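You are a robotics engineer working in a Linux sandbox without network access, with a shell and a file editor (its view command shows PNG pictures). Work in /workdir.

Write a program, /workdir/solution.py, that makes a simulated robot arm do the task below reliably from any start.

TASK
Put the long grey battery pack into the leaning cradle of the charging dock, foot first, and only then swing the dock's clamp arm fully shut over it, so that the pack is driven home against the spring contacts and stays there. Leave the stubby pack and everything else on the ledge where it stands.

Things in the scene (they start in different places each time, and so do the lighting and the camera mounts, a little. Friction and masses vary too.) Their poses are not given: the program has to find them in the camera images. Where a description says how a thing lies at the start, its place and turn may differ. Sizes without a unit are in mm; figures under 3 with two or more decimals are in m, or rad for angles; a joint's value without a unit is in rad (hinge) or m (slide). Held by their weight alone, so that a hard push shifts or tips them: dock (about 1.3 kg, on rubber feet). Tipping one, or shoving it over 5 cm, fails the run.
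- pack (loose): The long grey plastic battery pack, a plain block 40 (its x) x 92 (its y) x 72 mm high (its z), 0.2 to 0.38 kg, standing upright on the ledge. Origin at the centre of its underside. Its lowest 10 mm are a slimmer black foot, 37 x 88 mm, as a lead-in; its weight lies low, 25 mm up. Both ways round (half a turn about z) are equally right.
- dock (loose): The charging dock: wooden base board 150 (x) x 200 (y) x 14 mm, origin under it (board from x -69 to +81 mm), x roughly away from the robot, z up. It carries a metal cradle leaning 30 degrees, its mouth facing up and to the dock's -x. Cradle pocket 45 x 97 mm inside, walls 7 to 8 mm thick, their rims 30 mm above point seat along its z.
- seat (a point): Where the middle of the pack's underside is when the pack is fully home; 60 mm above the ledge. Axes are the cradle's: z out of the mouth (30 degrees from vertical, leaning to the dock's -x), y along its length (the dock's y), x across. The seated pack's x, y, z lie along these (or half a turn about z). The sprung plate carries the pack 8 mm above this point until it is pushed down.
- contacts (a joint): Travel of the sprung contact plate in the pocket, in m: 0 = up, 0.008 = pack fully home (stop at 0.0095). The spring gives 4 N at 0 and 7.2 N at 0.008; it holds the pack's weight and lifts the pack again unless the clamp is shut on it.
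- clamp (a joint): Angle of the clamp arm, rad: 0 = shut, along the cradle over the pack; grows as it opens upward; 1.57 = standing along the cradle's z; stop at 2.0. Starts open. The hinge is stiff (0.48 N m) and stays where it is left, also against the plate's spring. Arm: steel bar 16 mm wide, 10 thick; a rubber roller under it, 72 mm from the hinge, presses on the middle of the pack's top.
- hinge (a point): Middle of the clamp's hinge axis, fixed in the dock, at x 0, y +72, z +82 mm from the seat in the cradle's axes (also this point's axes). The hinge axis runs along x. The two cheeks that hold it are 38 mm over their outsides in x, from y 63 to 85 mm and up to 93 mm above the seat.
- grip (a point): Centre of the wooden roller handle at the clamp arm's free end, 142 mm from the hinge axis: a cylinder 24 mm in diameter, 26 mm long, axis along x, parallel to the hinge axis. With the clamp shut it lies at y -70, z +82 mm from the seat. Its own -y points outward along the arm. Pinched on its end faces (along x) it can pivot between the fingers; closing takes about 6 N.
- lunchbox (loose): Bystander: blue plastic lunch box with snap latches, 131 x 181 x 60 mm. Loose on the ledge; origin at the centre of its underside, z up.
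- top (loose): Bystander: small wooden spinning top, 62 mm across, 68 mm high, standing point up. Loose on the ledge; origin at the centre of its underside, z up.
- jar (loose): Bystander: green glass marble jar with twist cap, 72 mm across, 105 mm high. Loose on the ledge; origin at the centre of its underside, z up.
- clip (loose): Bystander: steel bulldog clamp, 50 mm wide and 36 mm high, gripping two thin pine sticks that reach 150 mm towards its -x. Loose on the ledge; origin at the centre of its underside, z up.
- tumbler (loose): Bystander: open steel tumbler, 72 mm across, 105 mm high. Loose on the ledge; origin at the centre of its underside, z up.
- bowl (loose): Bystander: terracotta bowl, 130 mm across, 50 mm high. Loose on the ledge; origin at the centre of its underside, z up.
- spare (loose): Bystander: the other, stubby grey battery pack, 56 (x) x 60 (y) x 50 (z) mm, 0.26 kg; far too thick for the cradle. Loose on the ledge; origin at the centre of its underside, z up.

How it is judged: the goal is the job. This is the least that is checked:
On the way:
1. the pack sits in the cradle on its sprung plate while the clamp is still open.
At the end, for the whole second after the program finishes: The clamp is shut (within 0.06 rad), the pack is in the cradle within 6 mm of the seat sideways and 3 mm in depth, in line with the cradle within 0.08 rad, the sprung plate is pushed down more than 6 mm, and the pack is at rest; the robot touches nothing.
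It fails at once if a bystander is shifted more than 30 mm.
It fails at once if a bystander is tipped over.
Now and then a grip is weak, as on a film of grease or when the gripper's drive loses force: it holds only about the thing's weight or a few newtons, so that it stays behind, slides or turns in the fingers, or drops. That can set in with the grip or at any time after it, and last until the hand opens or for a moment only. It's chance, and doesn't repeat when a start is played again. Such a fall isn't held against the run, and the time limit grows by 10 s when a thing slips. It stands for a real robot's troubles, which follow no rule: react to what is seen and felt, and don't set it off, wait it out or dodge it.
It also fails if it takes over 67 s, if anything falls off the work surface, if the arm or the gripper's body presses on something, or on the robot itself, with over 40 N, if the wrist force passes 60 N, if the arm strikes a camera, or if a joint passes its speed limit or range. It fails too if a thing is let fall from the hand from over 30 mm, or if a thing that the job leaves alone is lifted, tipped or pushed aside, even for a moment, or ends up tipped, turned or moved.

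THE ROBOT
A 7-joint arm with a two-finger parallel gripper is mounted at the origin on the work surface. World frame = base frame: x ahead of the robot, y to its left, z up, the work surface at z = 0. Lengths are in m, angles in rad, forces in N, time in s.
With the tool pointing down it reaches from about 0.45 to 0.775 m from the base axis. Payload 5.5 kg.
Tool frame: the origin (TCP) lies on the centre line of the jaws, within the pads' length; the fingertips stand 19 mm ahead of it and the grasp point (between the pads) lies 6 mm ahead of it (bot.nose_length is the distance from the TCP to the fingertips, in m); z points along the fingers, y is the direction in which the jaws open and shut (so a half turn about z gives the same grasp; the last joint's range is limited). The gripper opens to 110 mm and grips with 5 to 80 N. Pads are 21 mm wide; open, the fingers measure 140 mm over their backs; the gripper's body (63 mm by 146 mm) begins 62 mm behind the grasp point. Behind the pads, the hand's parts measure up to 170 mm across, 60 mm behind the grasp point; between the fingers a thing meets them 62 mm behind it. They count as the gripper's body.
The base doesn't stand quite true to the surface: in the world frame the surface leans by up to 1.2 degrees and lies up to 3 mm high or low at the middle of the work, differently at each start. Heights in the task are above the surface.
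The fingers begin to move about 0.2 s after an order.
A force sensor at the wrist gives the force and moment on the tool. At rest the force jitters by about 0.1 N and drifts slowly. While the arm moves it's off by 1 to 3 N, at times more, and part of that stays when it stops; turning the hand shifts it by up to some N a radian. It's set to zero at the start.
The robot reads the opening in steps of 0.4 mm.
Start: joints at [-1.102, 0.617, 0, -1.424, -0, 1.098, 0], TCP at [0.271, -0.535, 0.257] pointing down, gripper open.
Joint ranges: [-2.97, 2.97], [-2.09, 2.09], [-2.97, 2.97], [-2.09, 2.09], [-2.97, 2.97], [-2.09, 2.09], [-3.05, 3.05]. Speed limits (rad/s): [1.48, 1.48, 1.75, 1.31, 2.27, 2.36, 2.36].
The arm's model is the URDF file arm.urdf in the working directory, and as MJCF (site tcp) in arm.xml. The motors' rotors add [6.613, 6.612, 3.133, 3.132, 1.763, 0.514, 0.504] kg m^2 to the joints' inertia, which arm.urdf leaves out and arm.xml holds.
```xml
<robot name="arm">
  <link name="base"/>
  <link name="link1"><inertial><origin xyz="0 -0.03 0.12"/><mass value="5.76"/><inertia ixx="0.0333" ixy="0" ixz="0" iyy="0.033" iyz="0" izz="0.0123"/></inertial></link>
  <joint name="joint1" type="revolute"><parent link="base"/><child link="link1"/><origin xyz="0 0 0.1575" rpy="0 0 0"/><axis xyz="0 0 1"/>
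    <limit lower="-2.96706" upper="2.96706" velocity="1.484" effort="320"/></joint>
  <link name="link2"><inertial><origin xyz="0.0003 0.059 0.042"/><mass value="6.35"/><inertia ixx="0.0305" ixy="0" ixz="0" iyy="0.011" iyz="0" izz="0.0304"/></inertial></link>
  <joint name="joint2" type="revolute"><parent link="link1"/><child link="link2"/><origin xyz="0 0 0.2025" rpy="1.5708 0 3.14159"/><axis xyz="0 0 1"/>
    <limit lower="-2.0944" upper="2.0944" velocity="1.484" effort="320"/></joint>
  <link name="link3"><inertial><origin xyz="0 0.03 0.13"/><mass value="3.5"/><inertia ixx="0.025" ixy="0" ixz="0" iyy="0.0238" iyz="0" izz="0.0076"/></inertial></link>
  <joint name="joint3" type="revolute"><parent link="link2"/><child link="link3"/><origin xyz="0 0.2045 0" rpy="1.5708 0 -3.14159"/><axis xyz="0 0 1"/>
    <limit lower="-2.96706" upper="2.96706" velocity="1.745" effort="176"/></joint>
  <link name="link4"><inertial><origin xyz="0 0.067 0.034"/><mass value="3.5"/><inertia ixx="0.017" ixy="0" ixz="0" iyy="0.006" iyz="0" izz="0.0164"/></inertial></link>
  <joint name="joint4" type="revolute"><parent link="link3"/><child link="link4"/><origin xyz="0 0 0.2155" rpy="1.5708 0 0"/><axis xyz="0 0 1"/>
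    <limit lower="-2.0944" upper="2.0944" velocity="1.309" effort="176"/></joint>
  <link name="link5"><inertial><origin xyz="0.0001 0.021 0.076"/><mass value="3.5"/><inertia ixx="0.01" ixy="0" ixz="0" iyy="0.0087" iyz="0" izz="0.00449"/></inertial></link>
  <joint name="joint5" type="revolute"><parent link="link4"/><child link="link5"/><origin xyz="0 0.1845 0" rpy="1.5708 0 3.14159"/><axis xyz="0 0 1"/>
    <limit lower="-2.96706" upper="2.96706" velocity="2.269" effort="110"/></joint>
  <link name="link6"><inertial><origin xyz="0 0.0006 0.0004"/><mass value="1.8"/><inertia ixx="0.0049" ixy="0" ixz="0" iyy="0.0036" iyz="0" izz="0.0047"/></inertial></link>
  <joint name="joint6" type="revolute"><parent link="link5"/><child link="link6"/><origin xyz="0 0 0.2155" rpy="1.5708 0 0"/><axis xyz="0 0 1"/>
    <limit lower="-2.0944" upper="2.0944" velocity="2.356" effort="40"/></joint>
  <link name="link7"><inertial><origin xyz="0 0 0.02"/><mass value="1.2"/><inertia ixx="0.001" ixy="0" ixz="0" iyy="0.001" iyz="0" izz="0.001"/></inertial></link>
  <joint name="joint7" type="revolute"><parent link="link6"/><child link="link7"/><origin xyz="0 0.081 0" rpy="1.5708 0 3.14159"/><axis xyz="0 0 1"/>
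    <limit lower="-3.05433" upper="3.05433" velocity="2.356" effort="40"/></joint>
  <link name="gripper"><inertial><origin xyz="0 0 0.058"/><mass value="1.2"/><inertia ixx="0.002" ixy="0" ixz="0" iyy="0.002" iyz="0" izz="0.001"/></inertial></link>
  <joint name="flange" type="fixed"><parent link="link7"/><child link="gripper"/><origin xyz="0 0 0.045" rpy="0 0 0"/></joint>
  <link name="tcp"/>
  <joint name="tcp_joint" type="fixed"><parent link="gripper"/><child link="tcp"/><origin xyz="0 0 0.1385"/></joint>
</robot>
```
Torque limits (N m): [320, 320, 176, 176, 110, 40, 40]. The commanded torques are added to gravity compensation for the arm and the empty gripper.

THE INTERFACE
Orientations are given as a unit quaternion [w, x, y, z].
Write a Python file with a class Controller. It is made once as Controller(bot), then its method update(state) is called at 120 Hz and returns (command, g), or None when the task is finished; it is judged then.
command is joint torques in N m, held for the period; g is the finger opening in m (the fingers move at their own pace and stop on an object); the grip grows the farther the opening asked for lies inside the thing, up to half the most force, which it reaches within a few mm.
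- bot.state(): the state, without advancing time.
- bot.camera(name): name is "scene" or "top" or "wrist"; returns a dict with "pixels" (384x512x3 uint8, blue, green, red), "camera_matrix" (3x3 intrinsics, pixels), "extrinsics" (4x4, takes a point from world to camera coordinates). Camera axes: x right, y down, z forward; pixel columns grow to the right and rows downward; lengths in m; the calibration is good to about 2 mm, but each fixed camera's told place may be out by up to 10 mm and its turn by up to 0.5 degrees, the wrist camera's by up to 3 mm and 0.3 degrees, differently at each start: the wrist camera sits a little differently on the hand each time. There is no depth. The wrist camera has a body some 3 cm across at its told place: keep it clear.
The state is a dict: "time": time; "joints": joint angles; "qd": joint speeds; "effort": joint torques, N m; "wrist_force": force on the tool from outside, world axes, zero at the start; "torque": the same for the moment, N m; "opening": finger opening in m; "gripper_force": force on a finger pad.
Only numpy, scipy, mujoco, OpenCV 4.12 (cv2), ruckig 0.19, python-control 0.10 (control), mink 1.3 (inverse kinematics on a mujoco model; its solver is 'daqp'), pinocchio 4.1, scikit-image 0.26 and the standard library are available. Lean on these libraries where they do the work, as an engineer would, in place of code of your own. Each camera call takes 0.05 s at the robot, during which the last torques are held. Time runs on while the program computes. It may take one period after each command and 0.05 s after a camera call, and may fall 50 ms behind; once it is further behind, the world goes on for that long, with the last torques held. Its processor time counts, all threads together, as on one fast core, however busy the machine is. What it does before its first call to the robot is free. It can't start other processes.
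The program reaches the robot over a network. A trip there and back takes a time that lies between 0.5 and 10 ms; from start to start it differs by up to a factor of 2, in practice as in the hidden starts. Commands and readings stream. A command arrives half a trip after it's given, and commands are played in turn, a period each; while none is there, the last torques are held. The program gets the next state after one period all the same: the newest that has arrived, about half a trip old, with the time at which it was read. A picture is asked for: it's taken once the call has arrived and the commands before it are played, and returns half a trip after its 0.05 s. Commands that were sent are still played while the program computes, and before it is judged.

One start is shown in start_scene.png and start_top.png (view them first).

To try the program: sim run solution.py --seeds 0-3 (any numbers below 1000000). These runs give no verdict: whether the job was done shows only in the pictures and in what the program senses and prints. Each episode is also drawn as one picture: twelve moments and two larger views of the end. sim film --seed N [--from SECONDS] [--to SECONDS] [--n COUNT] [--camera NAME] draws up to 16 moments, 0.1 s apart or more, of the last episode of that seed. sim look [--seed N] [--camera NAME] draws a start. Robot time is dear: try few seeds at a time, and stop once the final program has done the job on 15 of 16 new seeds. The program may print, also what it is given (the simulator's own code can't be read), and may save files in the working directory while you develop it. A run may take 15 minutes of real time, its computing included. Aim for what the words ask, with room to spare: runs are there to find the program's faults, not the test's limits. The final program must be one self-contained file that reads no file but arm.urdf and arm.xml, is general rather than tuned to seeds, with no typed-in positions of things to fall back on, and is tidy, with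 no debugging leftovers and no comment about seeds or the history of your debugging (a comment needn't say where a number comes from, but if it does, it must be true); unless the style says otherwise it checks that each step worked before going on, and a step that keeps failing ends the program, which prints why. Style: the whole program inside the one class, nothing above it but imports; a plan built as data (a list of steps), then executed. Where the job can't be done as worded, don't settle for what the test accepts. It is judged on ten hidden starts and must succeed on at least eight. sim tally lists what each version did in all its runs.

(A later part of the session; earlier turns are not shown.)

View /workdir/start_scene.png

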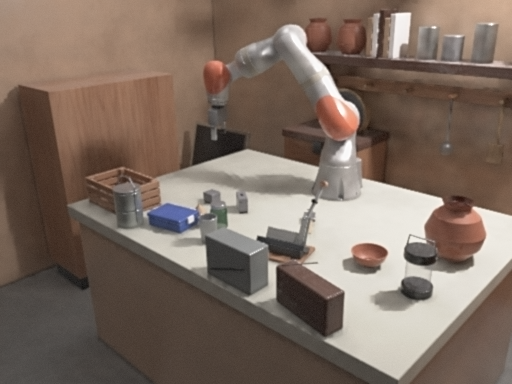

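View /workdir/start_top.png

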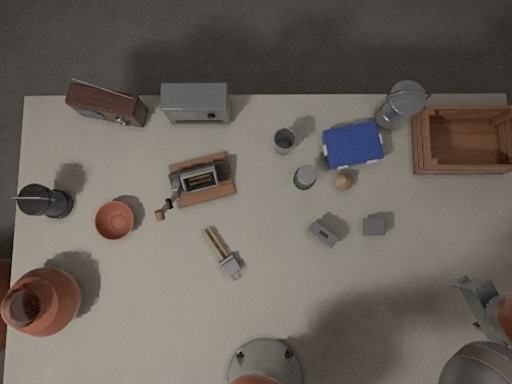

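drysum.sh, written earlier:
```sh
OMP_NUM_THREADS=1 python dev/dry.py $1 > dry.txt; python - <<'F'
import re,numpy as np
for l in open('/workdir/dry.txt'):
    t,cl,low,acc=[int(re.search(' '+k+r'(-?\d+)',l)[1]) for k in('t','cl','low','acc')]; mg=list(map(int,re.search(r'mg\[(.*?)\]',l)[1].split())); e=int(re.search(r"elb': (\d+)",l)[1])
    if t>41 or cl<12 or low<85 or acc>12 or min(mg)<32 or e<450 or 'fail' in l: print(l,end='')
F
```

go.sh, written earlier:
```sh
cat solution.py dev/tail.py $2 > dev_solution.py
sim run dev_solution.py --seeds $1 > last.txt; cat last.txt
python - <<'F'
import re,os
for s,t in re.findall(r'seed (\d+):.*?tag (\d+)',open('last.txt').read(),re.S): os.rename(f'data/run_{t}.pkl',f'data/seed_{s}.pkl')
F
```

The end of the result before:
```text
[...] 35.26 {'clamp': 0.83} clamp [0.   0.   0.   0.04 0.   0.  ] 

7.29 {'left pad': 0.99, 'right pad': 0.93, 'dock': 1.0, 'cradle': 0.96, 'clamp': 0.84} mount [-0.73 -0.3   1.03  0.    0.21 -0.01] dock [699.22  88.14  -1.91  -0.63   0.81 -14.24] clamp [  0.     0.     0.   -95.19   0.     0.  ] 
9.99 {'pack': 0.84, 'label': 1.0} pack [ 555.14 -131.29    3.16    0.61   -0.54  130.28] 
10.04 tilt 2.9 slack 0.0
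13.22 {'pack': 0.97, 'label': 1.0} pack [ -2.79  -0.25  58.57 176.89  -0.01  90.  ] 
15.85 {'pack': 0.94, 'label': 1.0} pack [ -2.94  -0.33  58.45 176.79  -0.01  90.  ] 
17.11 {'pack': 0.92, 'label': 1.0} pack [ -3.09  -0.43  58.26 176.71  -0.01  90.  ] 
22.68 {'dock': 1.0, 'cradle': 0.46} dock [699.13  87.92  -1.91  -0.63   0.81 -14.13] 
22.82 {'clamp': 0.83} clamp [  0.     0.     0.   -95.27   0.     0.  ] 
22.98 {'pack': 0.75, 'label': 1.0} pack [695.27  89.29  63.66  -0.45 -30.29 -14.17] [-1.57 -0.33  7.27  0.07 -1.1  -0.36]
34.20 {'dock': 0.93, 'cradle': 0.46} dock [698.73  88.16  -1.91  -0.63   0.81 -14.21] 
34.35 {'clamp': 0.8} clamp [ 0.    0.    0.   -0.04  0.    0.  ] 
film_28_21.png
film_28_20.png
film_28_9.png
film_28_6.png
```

```bash
cd /workdir; python - <<'E'
import sys; sys.path.insert(0,'dev')
from off import *
S,L,N=load(9); c=new()
for r in L[(L[:,0]>12.1)&(L[:,0]<13.1)][::5]: print(round(r[0],2),c._tool(r[1:8])[2,3]*1e3-6,r[14:17])
E
python dev/show.py 9 >/dev/null; sim film --seed 9 --from 11.9 --to 13 --n 6 --camera wrist;  sim film --seed 9 --from 12.3 --to 12.5 --n 2 --camera scene
```

View /workdir/m.png

View /workdir/pics/film_28_9.png

```text
12.11 80.57635236651137 [-0.58 -0.15  0.09]
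12.15 74.48069163354454 [-0.68  0.15 -0.18]
12.19 68.71531235725925 [-0.89 -0.12 -0.55]
12.23 63.60546766901216 [-0.96 -0.49 -0.8 ]
12.28 59.40737128963508 [-0.96 -0.69 -1.11]
12.32 56.2453260028559 [-0.96 -0.44 -1.05]
12.36 54.94359053127715 [ 4.68  1.85 15.84]
12.4 54.95853769583248 [ 7.7   2.7  22.28]
12.44 55.047166982938634 [ 8.21  2.66 23.33]
12.48 54.94769852859433 [ 9.24  2.63 25.33]
12.52 54.99430749601659 [ 9.63  2.44 25.27]
12.57 55.35762764232719 [ 8.4   1.38 19.11]
12.61 56.28365583804277 [4.7  0.38 8.95]
12.65 58.50498920846975 [1.07 0.15 2.69]
12.69 62.6317714863367 [-0.6   0.02 -0.06]
12.73 68.16804316346884 [-0.92 -0.32 -0.55]
12.78 73.7710625264695 [-0.52 -0.63 -0.1 ]
12.82 78.30663165279503 [-0.25 -0.47  0.75]
12.86 81.43961004199477 [ 0.19 -0.37  1.13]
12.9 83.18452056136871 [ 0.41 -0.4   1.43]
12.94 83.68380282487671 [ 0.31 -0.51  1.21]
12.98 83.80966371108879 [-0.08 -0.5   0.56]
13.02 84.17580438250027 [-0.42 -0.51 -0.04]
13.07 85.10269375856753 [-0.75 -0.37 -0.54]
picture: /workdir/pics/part_0_9.png
picture: /workdir/pics/part_1_9.png
```

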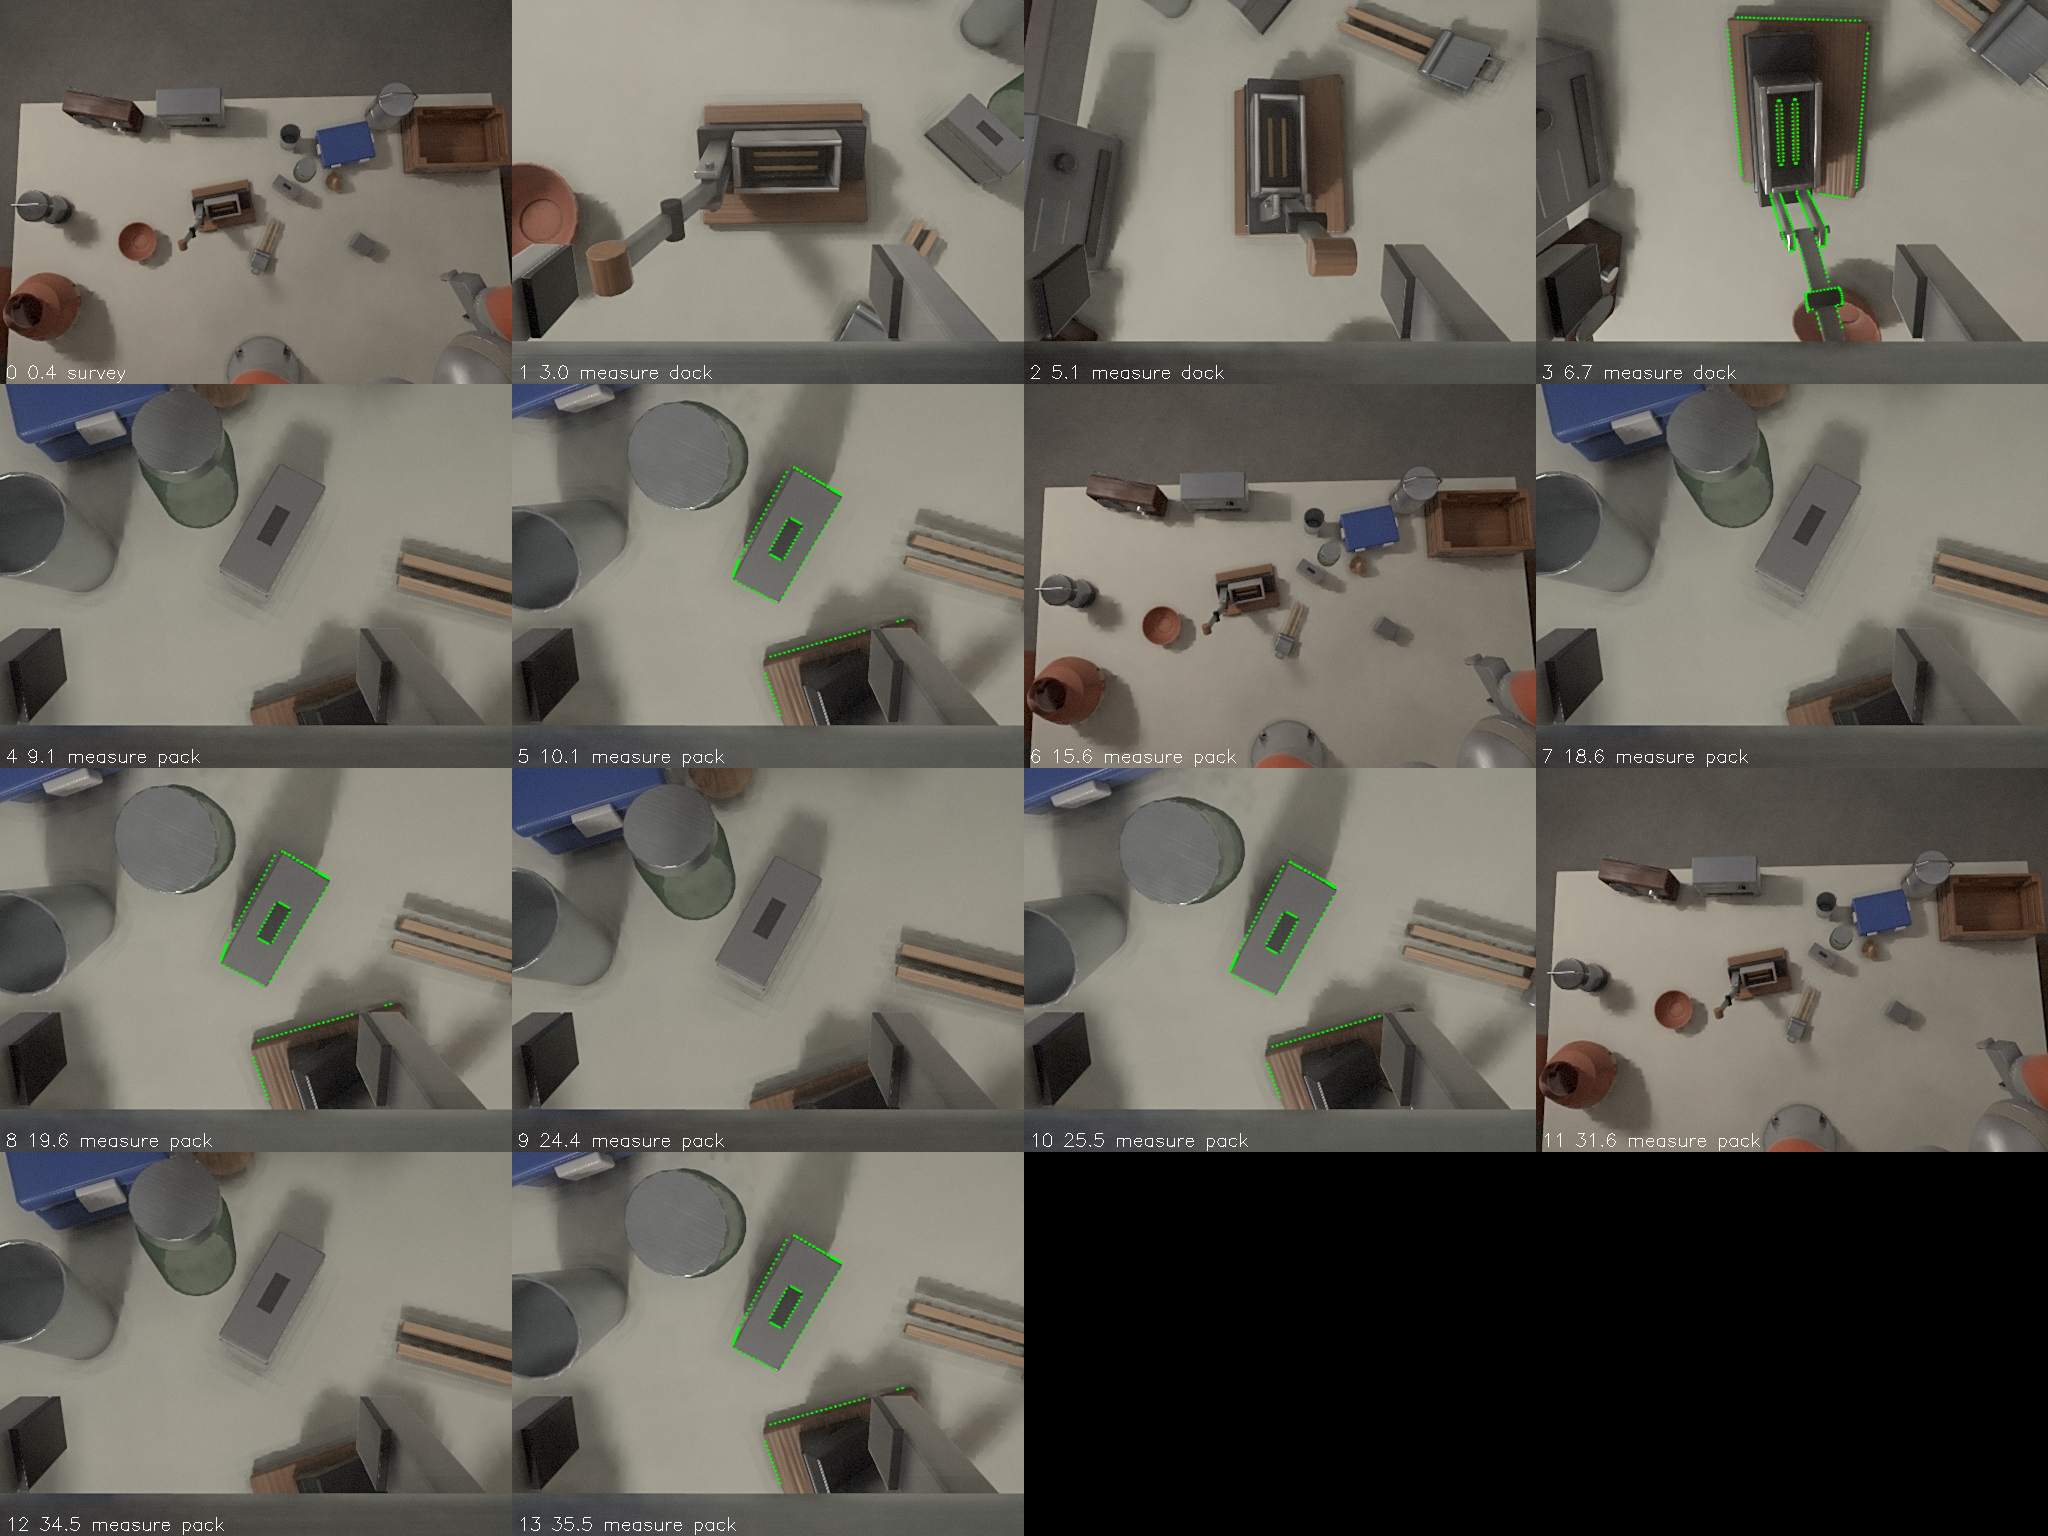

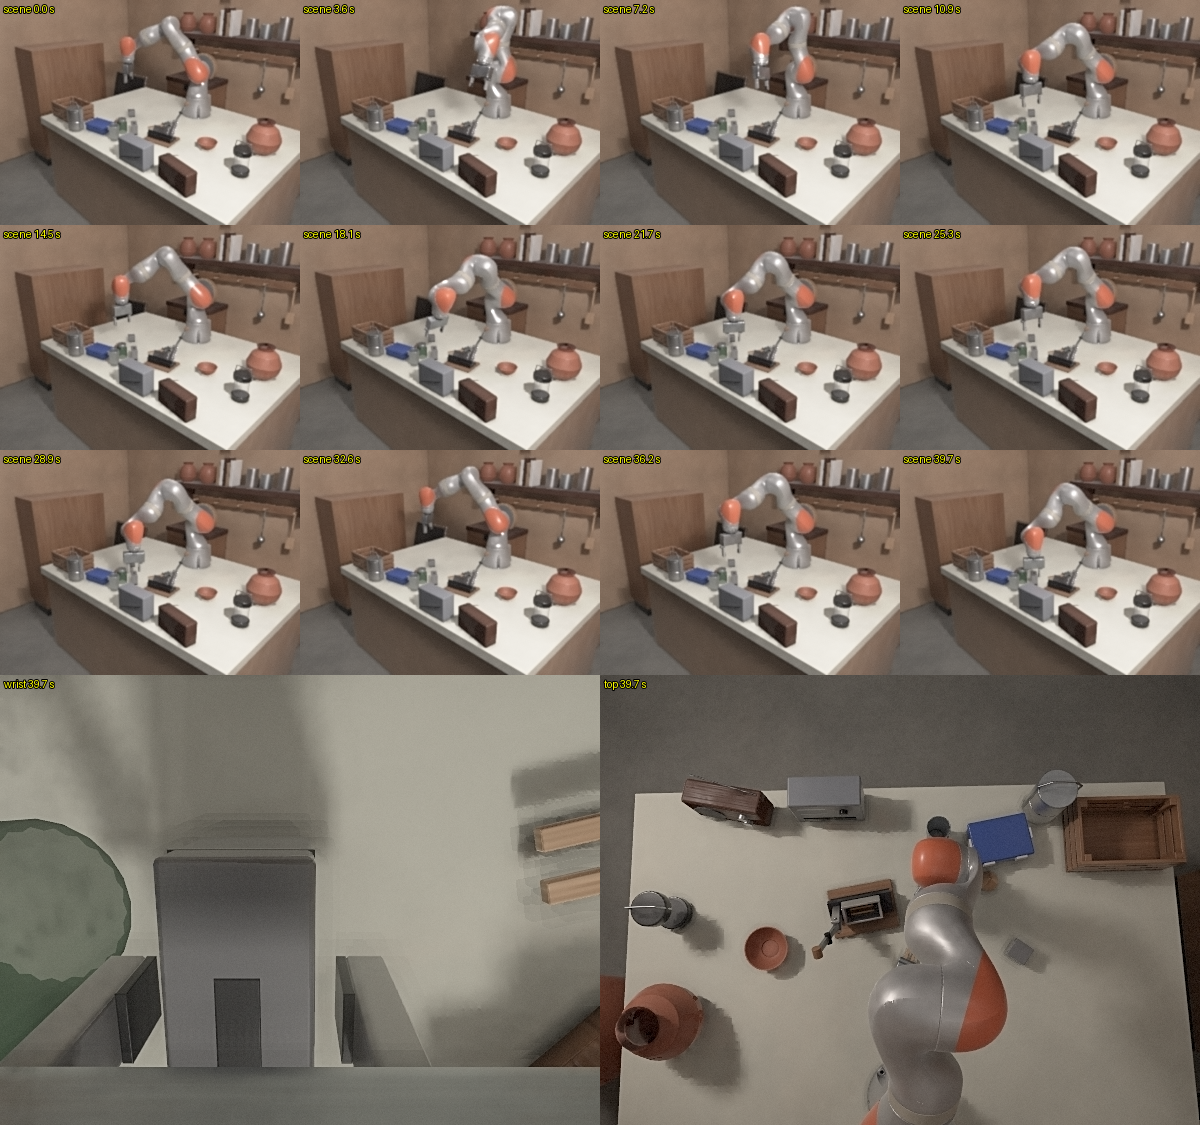

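```bash
cd /workdir; PYTHONPATH=dev python - <<'E'
from ed import F
f=F()
f.rep("GRASP_HEIGHT = 0.053","GRASP_HEIGHT = 0.062  # keeps the fingers' wide roots above the jar and the tumbler")
f.rep("self.PACK_SIZE[0] + 0.018","self.PACK_SIZE[0] + 0.012")
f.rep("            touched |= np.linalg.norm(self.force - unloaded) > limit\n","            growing = np.linalg.norm(self.force) > np.linalg.norm(initial)\n            touched |= growing and np.linalg.norm(self.force - initial) > limit\n")
f.rep("unloaded, touched, dropped","initial, touched, dropped")
f.rep("np.arange(0.002, -0.031, -0.001)","np.arange(0.002, -0.024, -0.001)")
f.save()
E
python -m pyflakes solution.py; sh dev/drysum.sh 300; sh dev/go.sh 9,2; for s in 9 2; do echo; python dev/show.py $s | grep -E "tilt|'cradle'|'pack'|\{'clamp" | tail -n +3 | cut -c1-200; done; sed -n 480,640p solution.py
```

```text
seed 9: ran (35.8 s, 0.35 s of it while the program computed)
  peaks (forces smoothed over 0.04 s; joint_speed as a share of its limit): {'wrist_N': 22.16, 'joint_speed': 0.75}
  printed:
    tag 61745365
    Done: the pack is home and the clamp is shut.
seed 2: ran (36.25 s, 0.3 s of it while the program computed)
  peaks (forces smoothed over 0.04 s; joint_speed as a share of its limit): {'wrist_N': 18.6, 'joint_speed': 0.75}
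  printed:
    tag 61322592
    Done: the pack is home and the clamp is shut.
seed 2 drawn, picture: /workdir/pics/film_30_2.png
seed 9 drawn, picture: /workdir/pics/film_30_9.png
2 run

7.53 {'left pad': 0.93, 'right pad': 0.99, 'dock': 1.0, 'cradle': 0.96, 'clamp': 0.86} mount [ 0.77  0.95  0.96  0.13  0.07 -0.06] dock [555.58 123.59  -2.23  -0.09   0.66   9.36] clamp [   0.      0.
10.65 {'pack': 0.93, 'label': 1.0} pack [613.4  -91.86  -0.69   0.59  -0.59 143.09] 
10.70 tilt 0.0 slack 4.6
13.84 {'pack': 0.85, 'label': 1.0} pack [  0.19  -0.12  67.84 179.94   0.    90.  ] 
16.54 {'pack': 0.96, 'label': 1.0} pack [  0.05  -0.23  67.8  179.85   0.    90.  ] 
17.81 {'pack': 1.0, 'label': 1.0} pack [  0.    -0.15  68.07 179.78   0.    90.  ] 
22.97 {'dock': 1.0, 'cradle': 0.57} dock [555.35 123.34  -2.23  -0.09   0.66   9.44] 
23.12 {'clamp': 0.87} clamp [   0.      0.      0.   -108.43    0.      0.  ] 
23.27 {'pack': 0.72, 'label': 1.0} pack [550.37 122.3   62.97  -0.21 -29.35   9.79] [-2.49 -0.32  7.37  0.04 -0.01  0.27]
34.35 {'dock': 0.81, 'cradle': 0.48} dock [554.85 123.44  -2.22  -0.09   0.66   9.4 ] 
34.50 {'clamp': 0.87} clamp [0.   0.   0.   0.19 0.   0.  ] 

7.33 {'left pad': 0.96, 'right pad': 0.99, 'dock': 1.0, 'cradle': 0.98, 'clamp': 0.78} mount [-0.01  2.36  2.92 -0.04  0.11  0.16] dock [513.06   5.75  -1.27   0.72  -0.06 -14.13] clamp [   0.     0. 
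10.50 {'pack': 0.94, 'label': 1.0} pack [ 489.33 -385.97   -6.48   -0.64   -0.37  167.68] 
10.55 tilt -11.5 slack 11.5
13.64 {'pack': 1.0, 'label': 1.0} pack [  12.5    -0.18   66.52 -168.54   -0.01   90.  ] 
16.50 {'pack': 1.0, 'label': 1.0} pack [  12.58   -0.15   66.6  -168.54   -0.01   90.  ] 
17.76 {'pack': 0.97, 'label': 1.0} pack [  12.5    -0.14   66.49 -168.54   -0.01   90.  ] 
22.73 {'dock': 1.0, 'cradle': 0.53} dock [513.05   5.54  -1.28   0.72  -0.06 -14.01] 
22.88 {'clamp': 0.75} clamp [   0.      0.      0.   -104.85    0.      0.  ] 
23.03 {'pack': 0.91, 'label': 1.0} pack [507.31   6.2   65.17   0.96 -30.69 -14.75] [-1.67  0.08  8.42 -0.03 -0.63 -0.26]
34.80 {'dock': 0.91, 'cradle': 0.48} dock [512.68   6.08  -1.27   0.72  -0.06 -14.12] 
34.95 {'clamp': 0.74} clamp [0.   0.   0.   0.24 0.   0.  ] 
            if self._in_reach(spot @ hand) and self._clamp_clearance(spot @ hand) > 0.1:
                with contextlib.suppress(RuntimeError):
                    above = self._joints_for(self._raised(spot @ hand, 0.13))
                    self._joints_for(spot @ hand, above)
                    choices.append((0.0004 * abs(above - self.q).max() - score, spot @ hand, above))
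        self._require(choices, "no room to stand the pack up")
        return min(choices, key=lambda choice: choice[0])[1:]

    def _plan_swing(self):
        """Tool poses along the handle's arc, tilted about the hinge axis to stay in reach."""
        hinge = self._frame("cradle") @ self._pose(self.HINGE)
        start = max(self._clamp_angle(), 0.0)
        slow_from, overshoot = min(start, 0.1), -0.13
        angles = np.r_[np.linspace(start, slow_from, 20), (slow_from + overshoot) / 2, overshoot]
        handles = self.CLAMP_LENGTH * np.c_[0 * angles, -np.cos(angles), np.sin(angles)]
        blend = np.sin(np.minimum(angles, np.pi / 2))
        tilts = itertools.product(np.linspace(-1.7, 1.5, 33), np.linspace(-1.0, 0.9, 20))
        for first, last in sorted(tilts, key=lambda t: t[0] ** 2 + 3 * t[1] ** 2):
            poses = (self._hand_pose(hinge, handle, last + (first - last) * share)
                     for handle, share in zip(handles, blend))
            arc = list(itertools.takewhile(lambda pose: self._in_reach(pose, 0.005), poses))
            if len(arc) == len(angles):
                return arc
        raise RuntimeError("the clamp's swing is out of reach")

    # --------------------------------------------------------------- motion

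    def _servo(self):
        """Computed-torque control; in soft mode the tool hangs on a weak Cartesian spring."""
        if self.coasting:
            return self.load_torque.copy()
        model, data = self.model, self.data
        data.qpos[:], data.qvel[:] = self.state["joints"], self.qd
        mujoco.mj_forward(model, data)
        mass = np.zeros((7, 7))
        for row, unit in zip(mass, np.eye(7)):
            mujoco.mj_mulM(model, data, row, unit)
        error = self.q - data.qpos
        stiffness = self.BANDWIDTH ** 2 * mass
        if self.soft:
            jacobian = np.zeros((6, 7))
            mujoco.mj_jacSite(model, data, jacobian[:3], jacobian[3:], 0)
            null = np.linalg.svd(jacobian)[2][-1]
            stiffness = jacobian.T * self.SOFT_STIFFNESS @ jacobian + 400 * np.outer(null, null)
        else:
            self.load_torque += 4 * self.DT * stiffness @ error
        squares, modes = eigh(stiffness, mass)
        damping = 1.6 * (mass @ modes * np.sqrt(abs(squares))) @ modes.T @ mass
        torque = (mass @ self.qdd + data.qfrc_bias + self.load_torque
                  + stiffness @ error + damping @ (self.qd - self.state["qd"]))
        return np.clip(torque, -0.6 * self.TORQUE_LIMITS, 0.6 * self.TORQUE_LIMITS)

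    def _stiffen(self):
        if self.soft:
            self.q, self.soft = np.array(self.state["joints"]), False

    def _wait(self, seconds):
        for _ in range(round(seconds / self.DT)):
            yield

    def _brace(self):
        """Leaves steady torques on the arm, fit to be held over a picture or a computation."""
        yield from self._wait(0.04)
        self.coasting = True
        yield
        self.coasting = False

    def _tool(self, joints=None):
        self.data.qpos[:] = self.state["joints"] if joints is None else joints
        mujoco.mj_kinematics(self.model, self.data)
        pose = self._pose(self.data.site_xpos[0])
        pose[:3, :3] = self.data.site_xmat[0].reshape(3, 3)
        return pose

    def _joints_for(self, pose, near=None):
        """Inverse kinematics: next to the joints near, or else with the elbow up."""
        shaping = 0
        if near is None:
            bearing = np.arctan2(pose[1, 3], pose[0, 3])
            spin = np.angle(np.exp(1j * (bearing - np.arctan2(-pose[0, 1], pose[1, 1]))))
            near, shaping = np.array([bearing, 0.5, 0, -1.6, 0, 1.0, np.clip(spin, -2.8, 2.8)]), 20
        self.ik_state.update(near)
        self.ik_tool.set_target(mink.SE3.from_matrix(pose))
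        for count in range(shaping + 20):
            tasks = [self.ik_tool, self.ik_posture] if count < shaping else [self.ik_tool]
            step = mink.solve_ik(self.ik_state, tasks, 1.0, "daqp", 1e-5, limits=self.ik_limits)
            self.ik_state.integrate_inplace(step, 0.3 / max(abs(step).max(), 0.3))
            if count >= shaping and abs(self.ik_tool.compute_error(self.ik_state)).max() < 2e-5:
                return self.ik_state.q.copy()
        raise RuntimeError("a pose is out of the arm's reach")

    def _swing_to(self, joints):
        """Moves in joint space, in an arch as high as it takes to clear the clamp."""
        yield from self._brace()
        ends = [self._tool(self.q), self._tool(joints)]
        needed = min(0.03, *(0.8 * self._clamp_clearance(end) for end in ends))
        lowest = min(0.2, *(end[2, 3] - 0.005 for end in ends))
        detours = itertools.product(self._detours(self.q), self._detours(joints))
        for (up, leave), (down, arrive) in sorted(detours, key=lambda pair: pair[0][0] + pair[1][0]):
            corners = [self.q, leave, leave, arrive, arrive, joints] if up + down else [self.q, joints]
            knots = BPoly(np.array(corners)[:, None], [0, 1])(np.linspace(0, 1, 25))
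            if all(tool[2, 3] > lowest and self._clamp_clearance(tool) > needed
                   for tool in map(self._tool, knots[1:])):
                return (yield from self._travel(knots, 0.7, 25))
        raise RuntimeError("no way past the clamp")

    def _detours(self, joints):
        """Joints that hold the hand higher and further from the hinge, each with its distance."""
        tool, detours = self._tool(joints), [(0, joints)]
        for shift in ((0, 0, 0.08), (0, 0, 0.18), (0, -0.04, 0.12), (0, -0.06, 0.26)):
            with contextlib.suppress(RuntimeError):
                pose = self._pose(self.poses["dock"][:3, :3] @ shift) @ tool
                detours.append((np.linalg.norm(shift), self._joints_for(pose, joints)))
        return detours

    def _move_to(self, pose, speed, limit=25, expect_touch=False):
        """Moves the tool in a straight line."""
        start = self._tool(self.q)
        shift = (pose - start)[:3, 3]
        turn = Rotation.from_matrix(start[:3, :3].T @ pose[:3, :3]).as_rotvec()
        count = 3 + int(np.linalg.norm(shift) / 0.02 + np.linalg.norm(turn) / 0.1)
        poses = [self._pose(share * shift) @ start @ self._pose(turn=share * turn)
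                 for share in np.linspace(0, 1, count)]
        yield from self._follow(poses, speed, limit, expect_touch)

    def _follow(self, poses, speed, limit, expect_touch=False):
        """Moves the tool through poses, of which the first is where it is."""
        knots = [self.q]
        for pose in poses[1:]:
            knots.append(self._joints_for(pose, knots[-1]))
        yield from self._travel(np.array(knots), speed, limit, expect_touch)

    def _travel(self, knots, speed, limit, expect_touch=False):
        """Runs a joint path from rest to rest; brakes on a force over limit or a lost grip."""
        points = np.array([self._tool(knot)[:3, 3] for knot in knots])
        turning = np.linalg.norm(np.diff(knots, axis=0) / (0.75 * self.SPEED_LIMITS), 6, axis=1)
        moving = np.linalg.norm(np.diff(points, axis=0), axis=1) / speed
        bending = np.sqrt(abs(np.diff(knots, 2, axis=0)).max() / 6)
        spans = (turning ** 4 + moving ** 4 + bending ** 4) ** 0.25 + 1e-4
        path = CubicSpline(np.r_[0, np.cumsum(spans)], knots)
        timer, goal, now = ruckig.Ruckig(1, self.DT), ruckig.InputParameter(1), ruckig.OutputParameter(1)
        goal.target_position, goal.max_velocity = [spans.sum()], [1.0]
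        goal.max_acceleration, goal.max_jerk = [2.5 if self.holding else 4.0], [25.0]
        initial, touched, dropped = self.force, False, False
        result = ruckig.Result.Working
        while result == ruckig.Result.Working:
            result = timer.update(goal, now)
            now.pass_to_input(goal)
            at, rate, gain = now.new_position[0], now.new_velocity[0], now.new_acceleration[0]
            self.q, self.qd = path(at), path(at, 1) * rate
            self.qdd = path(at, 1) * gain + path(at, 2) * rate ** 2
            yield
            growing = np.linalg.norm(self.force) > np.linalg.norm(initial)
            touched |= growing and np.linalg.norm(self.force - initial) > limit
            dropped |= self._lost_grip()
            if touched or dropped:
                goal.control_interface = ruckig.ControlInterface.Velocity
                goal.max_acceleration, goal.max_jerk = [max(4.0, 0.6 / speed)], [max(25.0, 15 / speed)]
        self.qd, self.qdd = np.zeros(7), np.zeros(7)
        self._require(not dropped, "the fingers lost their hold")
        self._require(expect_touch or not touched, "the hand met an unexpected force")
```

```bash
cd /workdir; sim run solution.py --seeds 100-107 | tee f1.txt
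```

```text
seed 100: ran (36.46 s, 0.43 s of it while the program computed)
  peaks (forces smoothed over 0.04 s; joint_speed as a share of its limit): {'wrist_N': 20.76, 'joint_speed': 0.75}
  printed:
    Done: the pack is home and the clamp is shut.
seed 101: ran (36.36 s, 0.38 s of it while the program computed)
  peaks (forces smoothed over 0.04 s; joint_speed as a share of its limit): {'wrist_N': 20.61, 'joint_speed': 0.75}
  printed:
    Done: the pack is home and the clamp is shut.
seed 102: ran (45.45 s, 0.27 s of it while the program computed)
  peaks (forces smoothed over 0.04 s; joint_speed as a share of its limit): {'wrist_N': 18.43, 'joint_speed': 0.75}
  printed:
    14.1 s: 'pick pack' failed: the pack has slipped by 3 mm; next: 'measure pack'
    Done: the pack is home and the clamp is shut.
seed 103: ran (35.89 s, 0.28 s of it while the program computed)
  peaks (forces smoothed over 0.04 s; joint_speed as a share of its limit): {'wrist_N': 22.4, 'joint_speed': 0.75}
  printed:
    Done: the pack is home and the clamp is shut.
seed 104: ran (36.4 s, 0.36 s of it while the program computed)
  peaks (forces smoothed over 0.04 s; joint_speed as a share of its limit): {'wrist_N': 19.56, 'joint_speed': 0.75}
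  printed:
    Done: the pack is home and the clamp is shut.
seed 105: ran (36.73 s, 0.32 s of it while the program computed)
  peaks (forces smoothed over 0.04 s; joint_speed as a share of its limit): {'wrist_N': 21.18, 'joint_speed': 0.75}
  printed:
    Done: the pack is home and the clamp is shut.
seed 106: ran (35.23 s, 0.36 s of it while the program computed)
  peaks (forces smoothed over 0.04 s; joint_speed as a share of its limit): {'wrist_N': 23.6, 'joint_speed': 0.75}
  printed:
    Done: the pack is home and the clamp is shut.
seed 107: ran (35.84 s, 0.33 s of it while the program computed)
  peaks (forces smoothed over 0.04 s; joint_speed as a share of its limit): {'wrist_N': 20.83, 'joint_speed': 0.75}
  printed:
    Done: the pack is home and the clamp is shut.
seed 100 drawn, picture: /workdir/pics/film_38_100.png
seed 101 drawn, picture: /workdir/pics/film_38_101.png
seed 102 drawn, picture: /workdir/pics/film_38_102.png
seed 103 drawn, picture: /workdir/pics/film_38_103.png
seed 104 drawn, picture: /workdir/pics/film_38_104.png
seed 105 drawn, picture: /workdir/pics/film_38_105.png
seed 106 drawn, picture: /workdir/pics/film_38_106.png
seed 107 drawn, picture: /workdir/pics/film_38_107.png
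8 run
```

```bash
cd /workdir; sim run solution.py --seeds 108-115 | tee f2.txt | grep -v drawn; python - <<'E'
import re,cv2,numpy as np
P=re.findall(r'picture: (\S+)',open('f1.txt').read()+open('f2.txt').read())
I=[cv2.imread(p)[675:] for p in P]; I=[np.hstack([i[:340,150:450],i[70:410,700:1080]]) for i in I]; I+=[I[0]*0]*2
cv2.imwrite('m.png',np.vstack([np.hstack(I[i:i+3]) for i in range(0,18,3)]))
E
```

View /workdir/m.png

```text
seed 108: ran (36.72 s, 0.38 s of it while the program computed)
  peaks (forces smoothed over 0.04 s; joint_speed as a share of its limit): {'wrist_N': 20.21, 'joint_speed': 0.75}
  printed:
    Done: the pack is home and the clamp is shut.
seed 109: ran (36.87 s, 0.28 s of it while the program computed)
  peaks (forces smoothed over 0.04 s; joint_speed as a share of its limit): {'wrist_N': 19.73, 'joint_speed': 0.75}
  printed:
    Done: the pack is home and the clamp is shut.
seed 110: ran (36.08 s, 0.38 s of it while the program computed)
  peaks (forces smoothed over 0.04 s; joint_speed as a share of its limit): {'wrist_N': 21.41, 'joint_speed': 0.75}
  printed:
    Done: the pack is home and the clamp is shut.
seed 111: ran (35.54 s, 0.5 s of it while the program computed)
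  peaks (forces smoothed over 0.04 s; joint_speed as a share of its limit): {'wrist_N': 24.09, 'joint_speed': 0.75}
  printed:
    Done: the pack is home and the clamp is shut.
seed 112: ran (35.56 s, 0.36 s of it while the program computed)
  peaks (forces smoothed over 0.04 s; joint_speed as a share of its limit): {'wrist_N': 25.2, 'joint_speed': 0.75}
  printed:
    Done: the pack is home and the clamp is shut.
seed 113: ran (36.79 s, 0.31 s of it while the program computed)
  peaks (forces smoothed over 0.04 s; joint_speed as a share of its limit): {'wrist_N': 20.68, 'joint_speed': 0.75}
  printed:
    Done: the pack is home and the clamp is shut.
seed 114: ran (37.62 s, 0.33 s of it while the program computed)
  peaks (forces smoothed over 0.04 s; joint_speed as a share of its limit): {'wrist_N': 14.54, 'joint_speed': 0.75}
  printed:
    Done: the pack is home and the clamp is shut.
seed 115: ran (36.76 s, 0.26 s of it while the program computed)
  peaks (forces smoothed over 0.04 s; joint_speed as a share of its limit): {'wrist_N': 19.95, 'joint_speed': 0.75}
  printed:
    Done: the pack is home and the clamp is shut.
8 run
```

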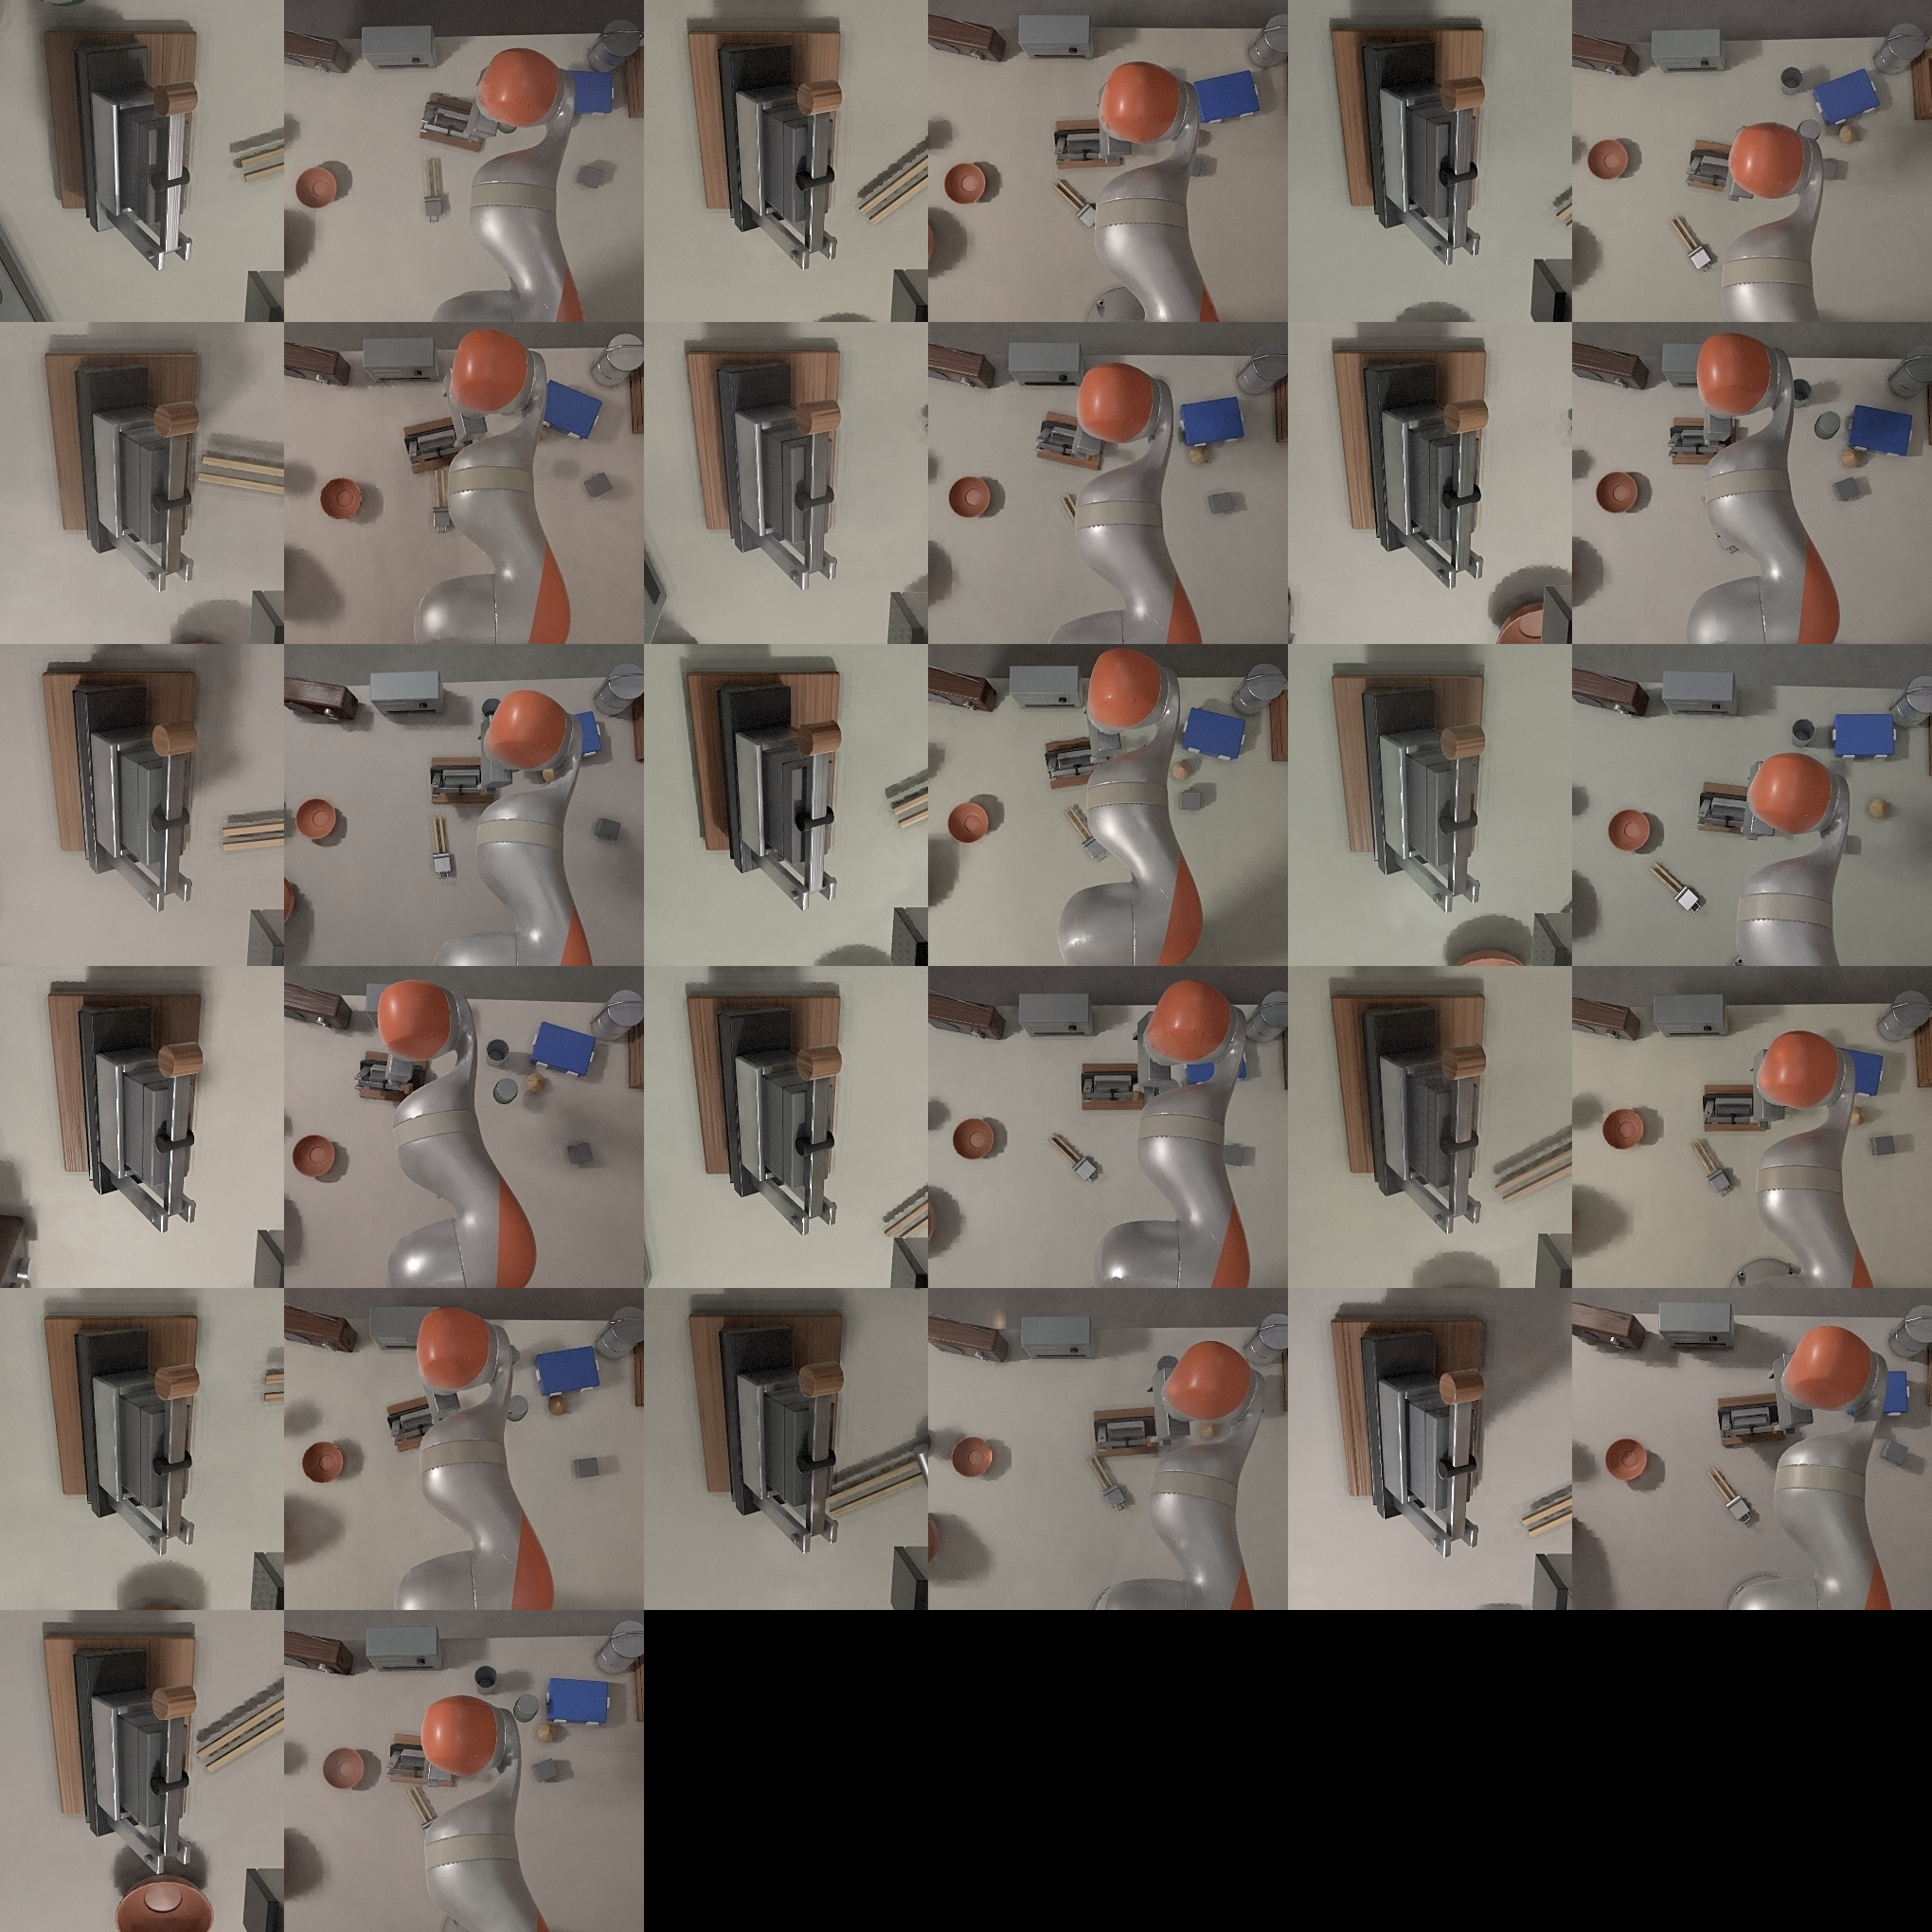

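```bash
cd /workdir; sim tally | cut -c1-200 | tail -40; python -m pyflakes solution.py; grep -n -i -E "seed|debug|pickle|open\(|print\(" solution.py; grep -n -E "^[a-zA-Z]" solution.py
```

```text
versions 1-5: 5 runs
version 6, dev_solution.py: 4 runs, on seeds 2-5; peak wrist force 24 N, highest fall 0 mm, largest shift of a thing to be left alone 0 mm
version 7, dev_solution.py: 2 runs, on seeds 2,4; peak wrist force 21 N, highest fall 1 mm, largest shift of a thing to be left alone 0 mm
version 8, dev_solution.py: 2 runs, on seeds 7,10; peak wrist force 26 N, highest fall 0 mm, largest shift of a thing to be left alone 0 mm
version 9, dev_solution.py: 2 runs, on seeds 7,10; peak wrist force 22 N, highest fall 90 mm, largest shift of a thing to be left alone 0 mm
version 10, dev_solution.py: 2 runs, on seeds 7,10; peak wrist force 5 N, highest fall 0 mm, largest shift of a thing to be left alone 0 mm
version 11, dev_solution.py: 2 runs, on seeds 7,10; peak wrist force 23 N, highest fall 93 mm, largest shift of a thing to be left alone 0 mm
version 12, dev_solution.py: 2 runs, on seeds 11-12; peak wrist force 20 N, highest fall 0 mm, largest shift of a thing to be left alone 0 mm
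version 13, dev_solution.py: 1 runs, on seeds 13; peak wrist force 21 N, highest fall 0 mm, largest shift of a thing to be left alone 0 mm
version 14, dev_solution.py: 2 runs, on seeds 11-12; peak wrist force 24 N, highest fall 28 mm, largest shift of a thing to be left alone 9 mm
version 15, dev_solution.py: 4 runs, on seeds 6,9,20-21; peak wrist force 29 N, highest fall 0 mm, largest shift of a thing to be left alone 2 mm
version 16, dev_solution.py: 2 runs, on seeds 2,9; peak wrist force 22 N, highest fall 0 mm, largest shift of a thing to be left alone 0 mm
version 17, solution.py as it stands: 16 runs, on seeds 100-115; peak wrist force 25 N, highest fall 0 mm, largest shift of a thing to be left alone 0 mm
151:                    print(f"Giving up: '{name}' failed {self.TRIES} times: {reason}")
153:                print(f"{self.state['time']:.1f} s: '{name}' failed: {reason}; next: '{fallback}'")
156:        print("Done: the pack is home and the clamp is shut.")
1:import contextlib
2:import itertools
4:import cv2
5:import mink
6:import mujoco
7:import numpy as np
8:import ruckig
9:from scipy.interpolate import BPoly, CubicSpline
10:from scipy.linalg import eigh
11:from scipy.optimize import least_squares
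12:from scipy.spatial.transform import Rotation
15:class Controller:
```

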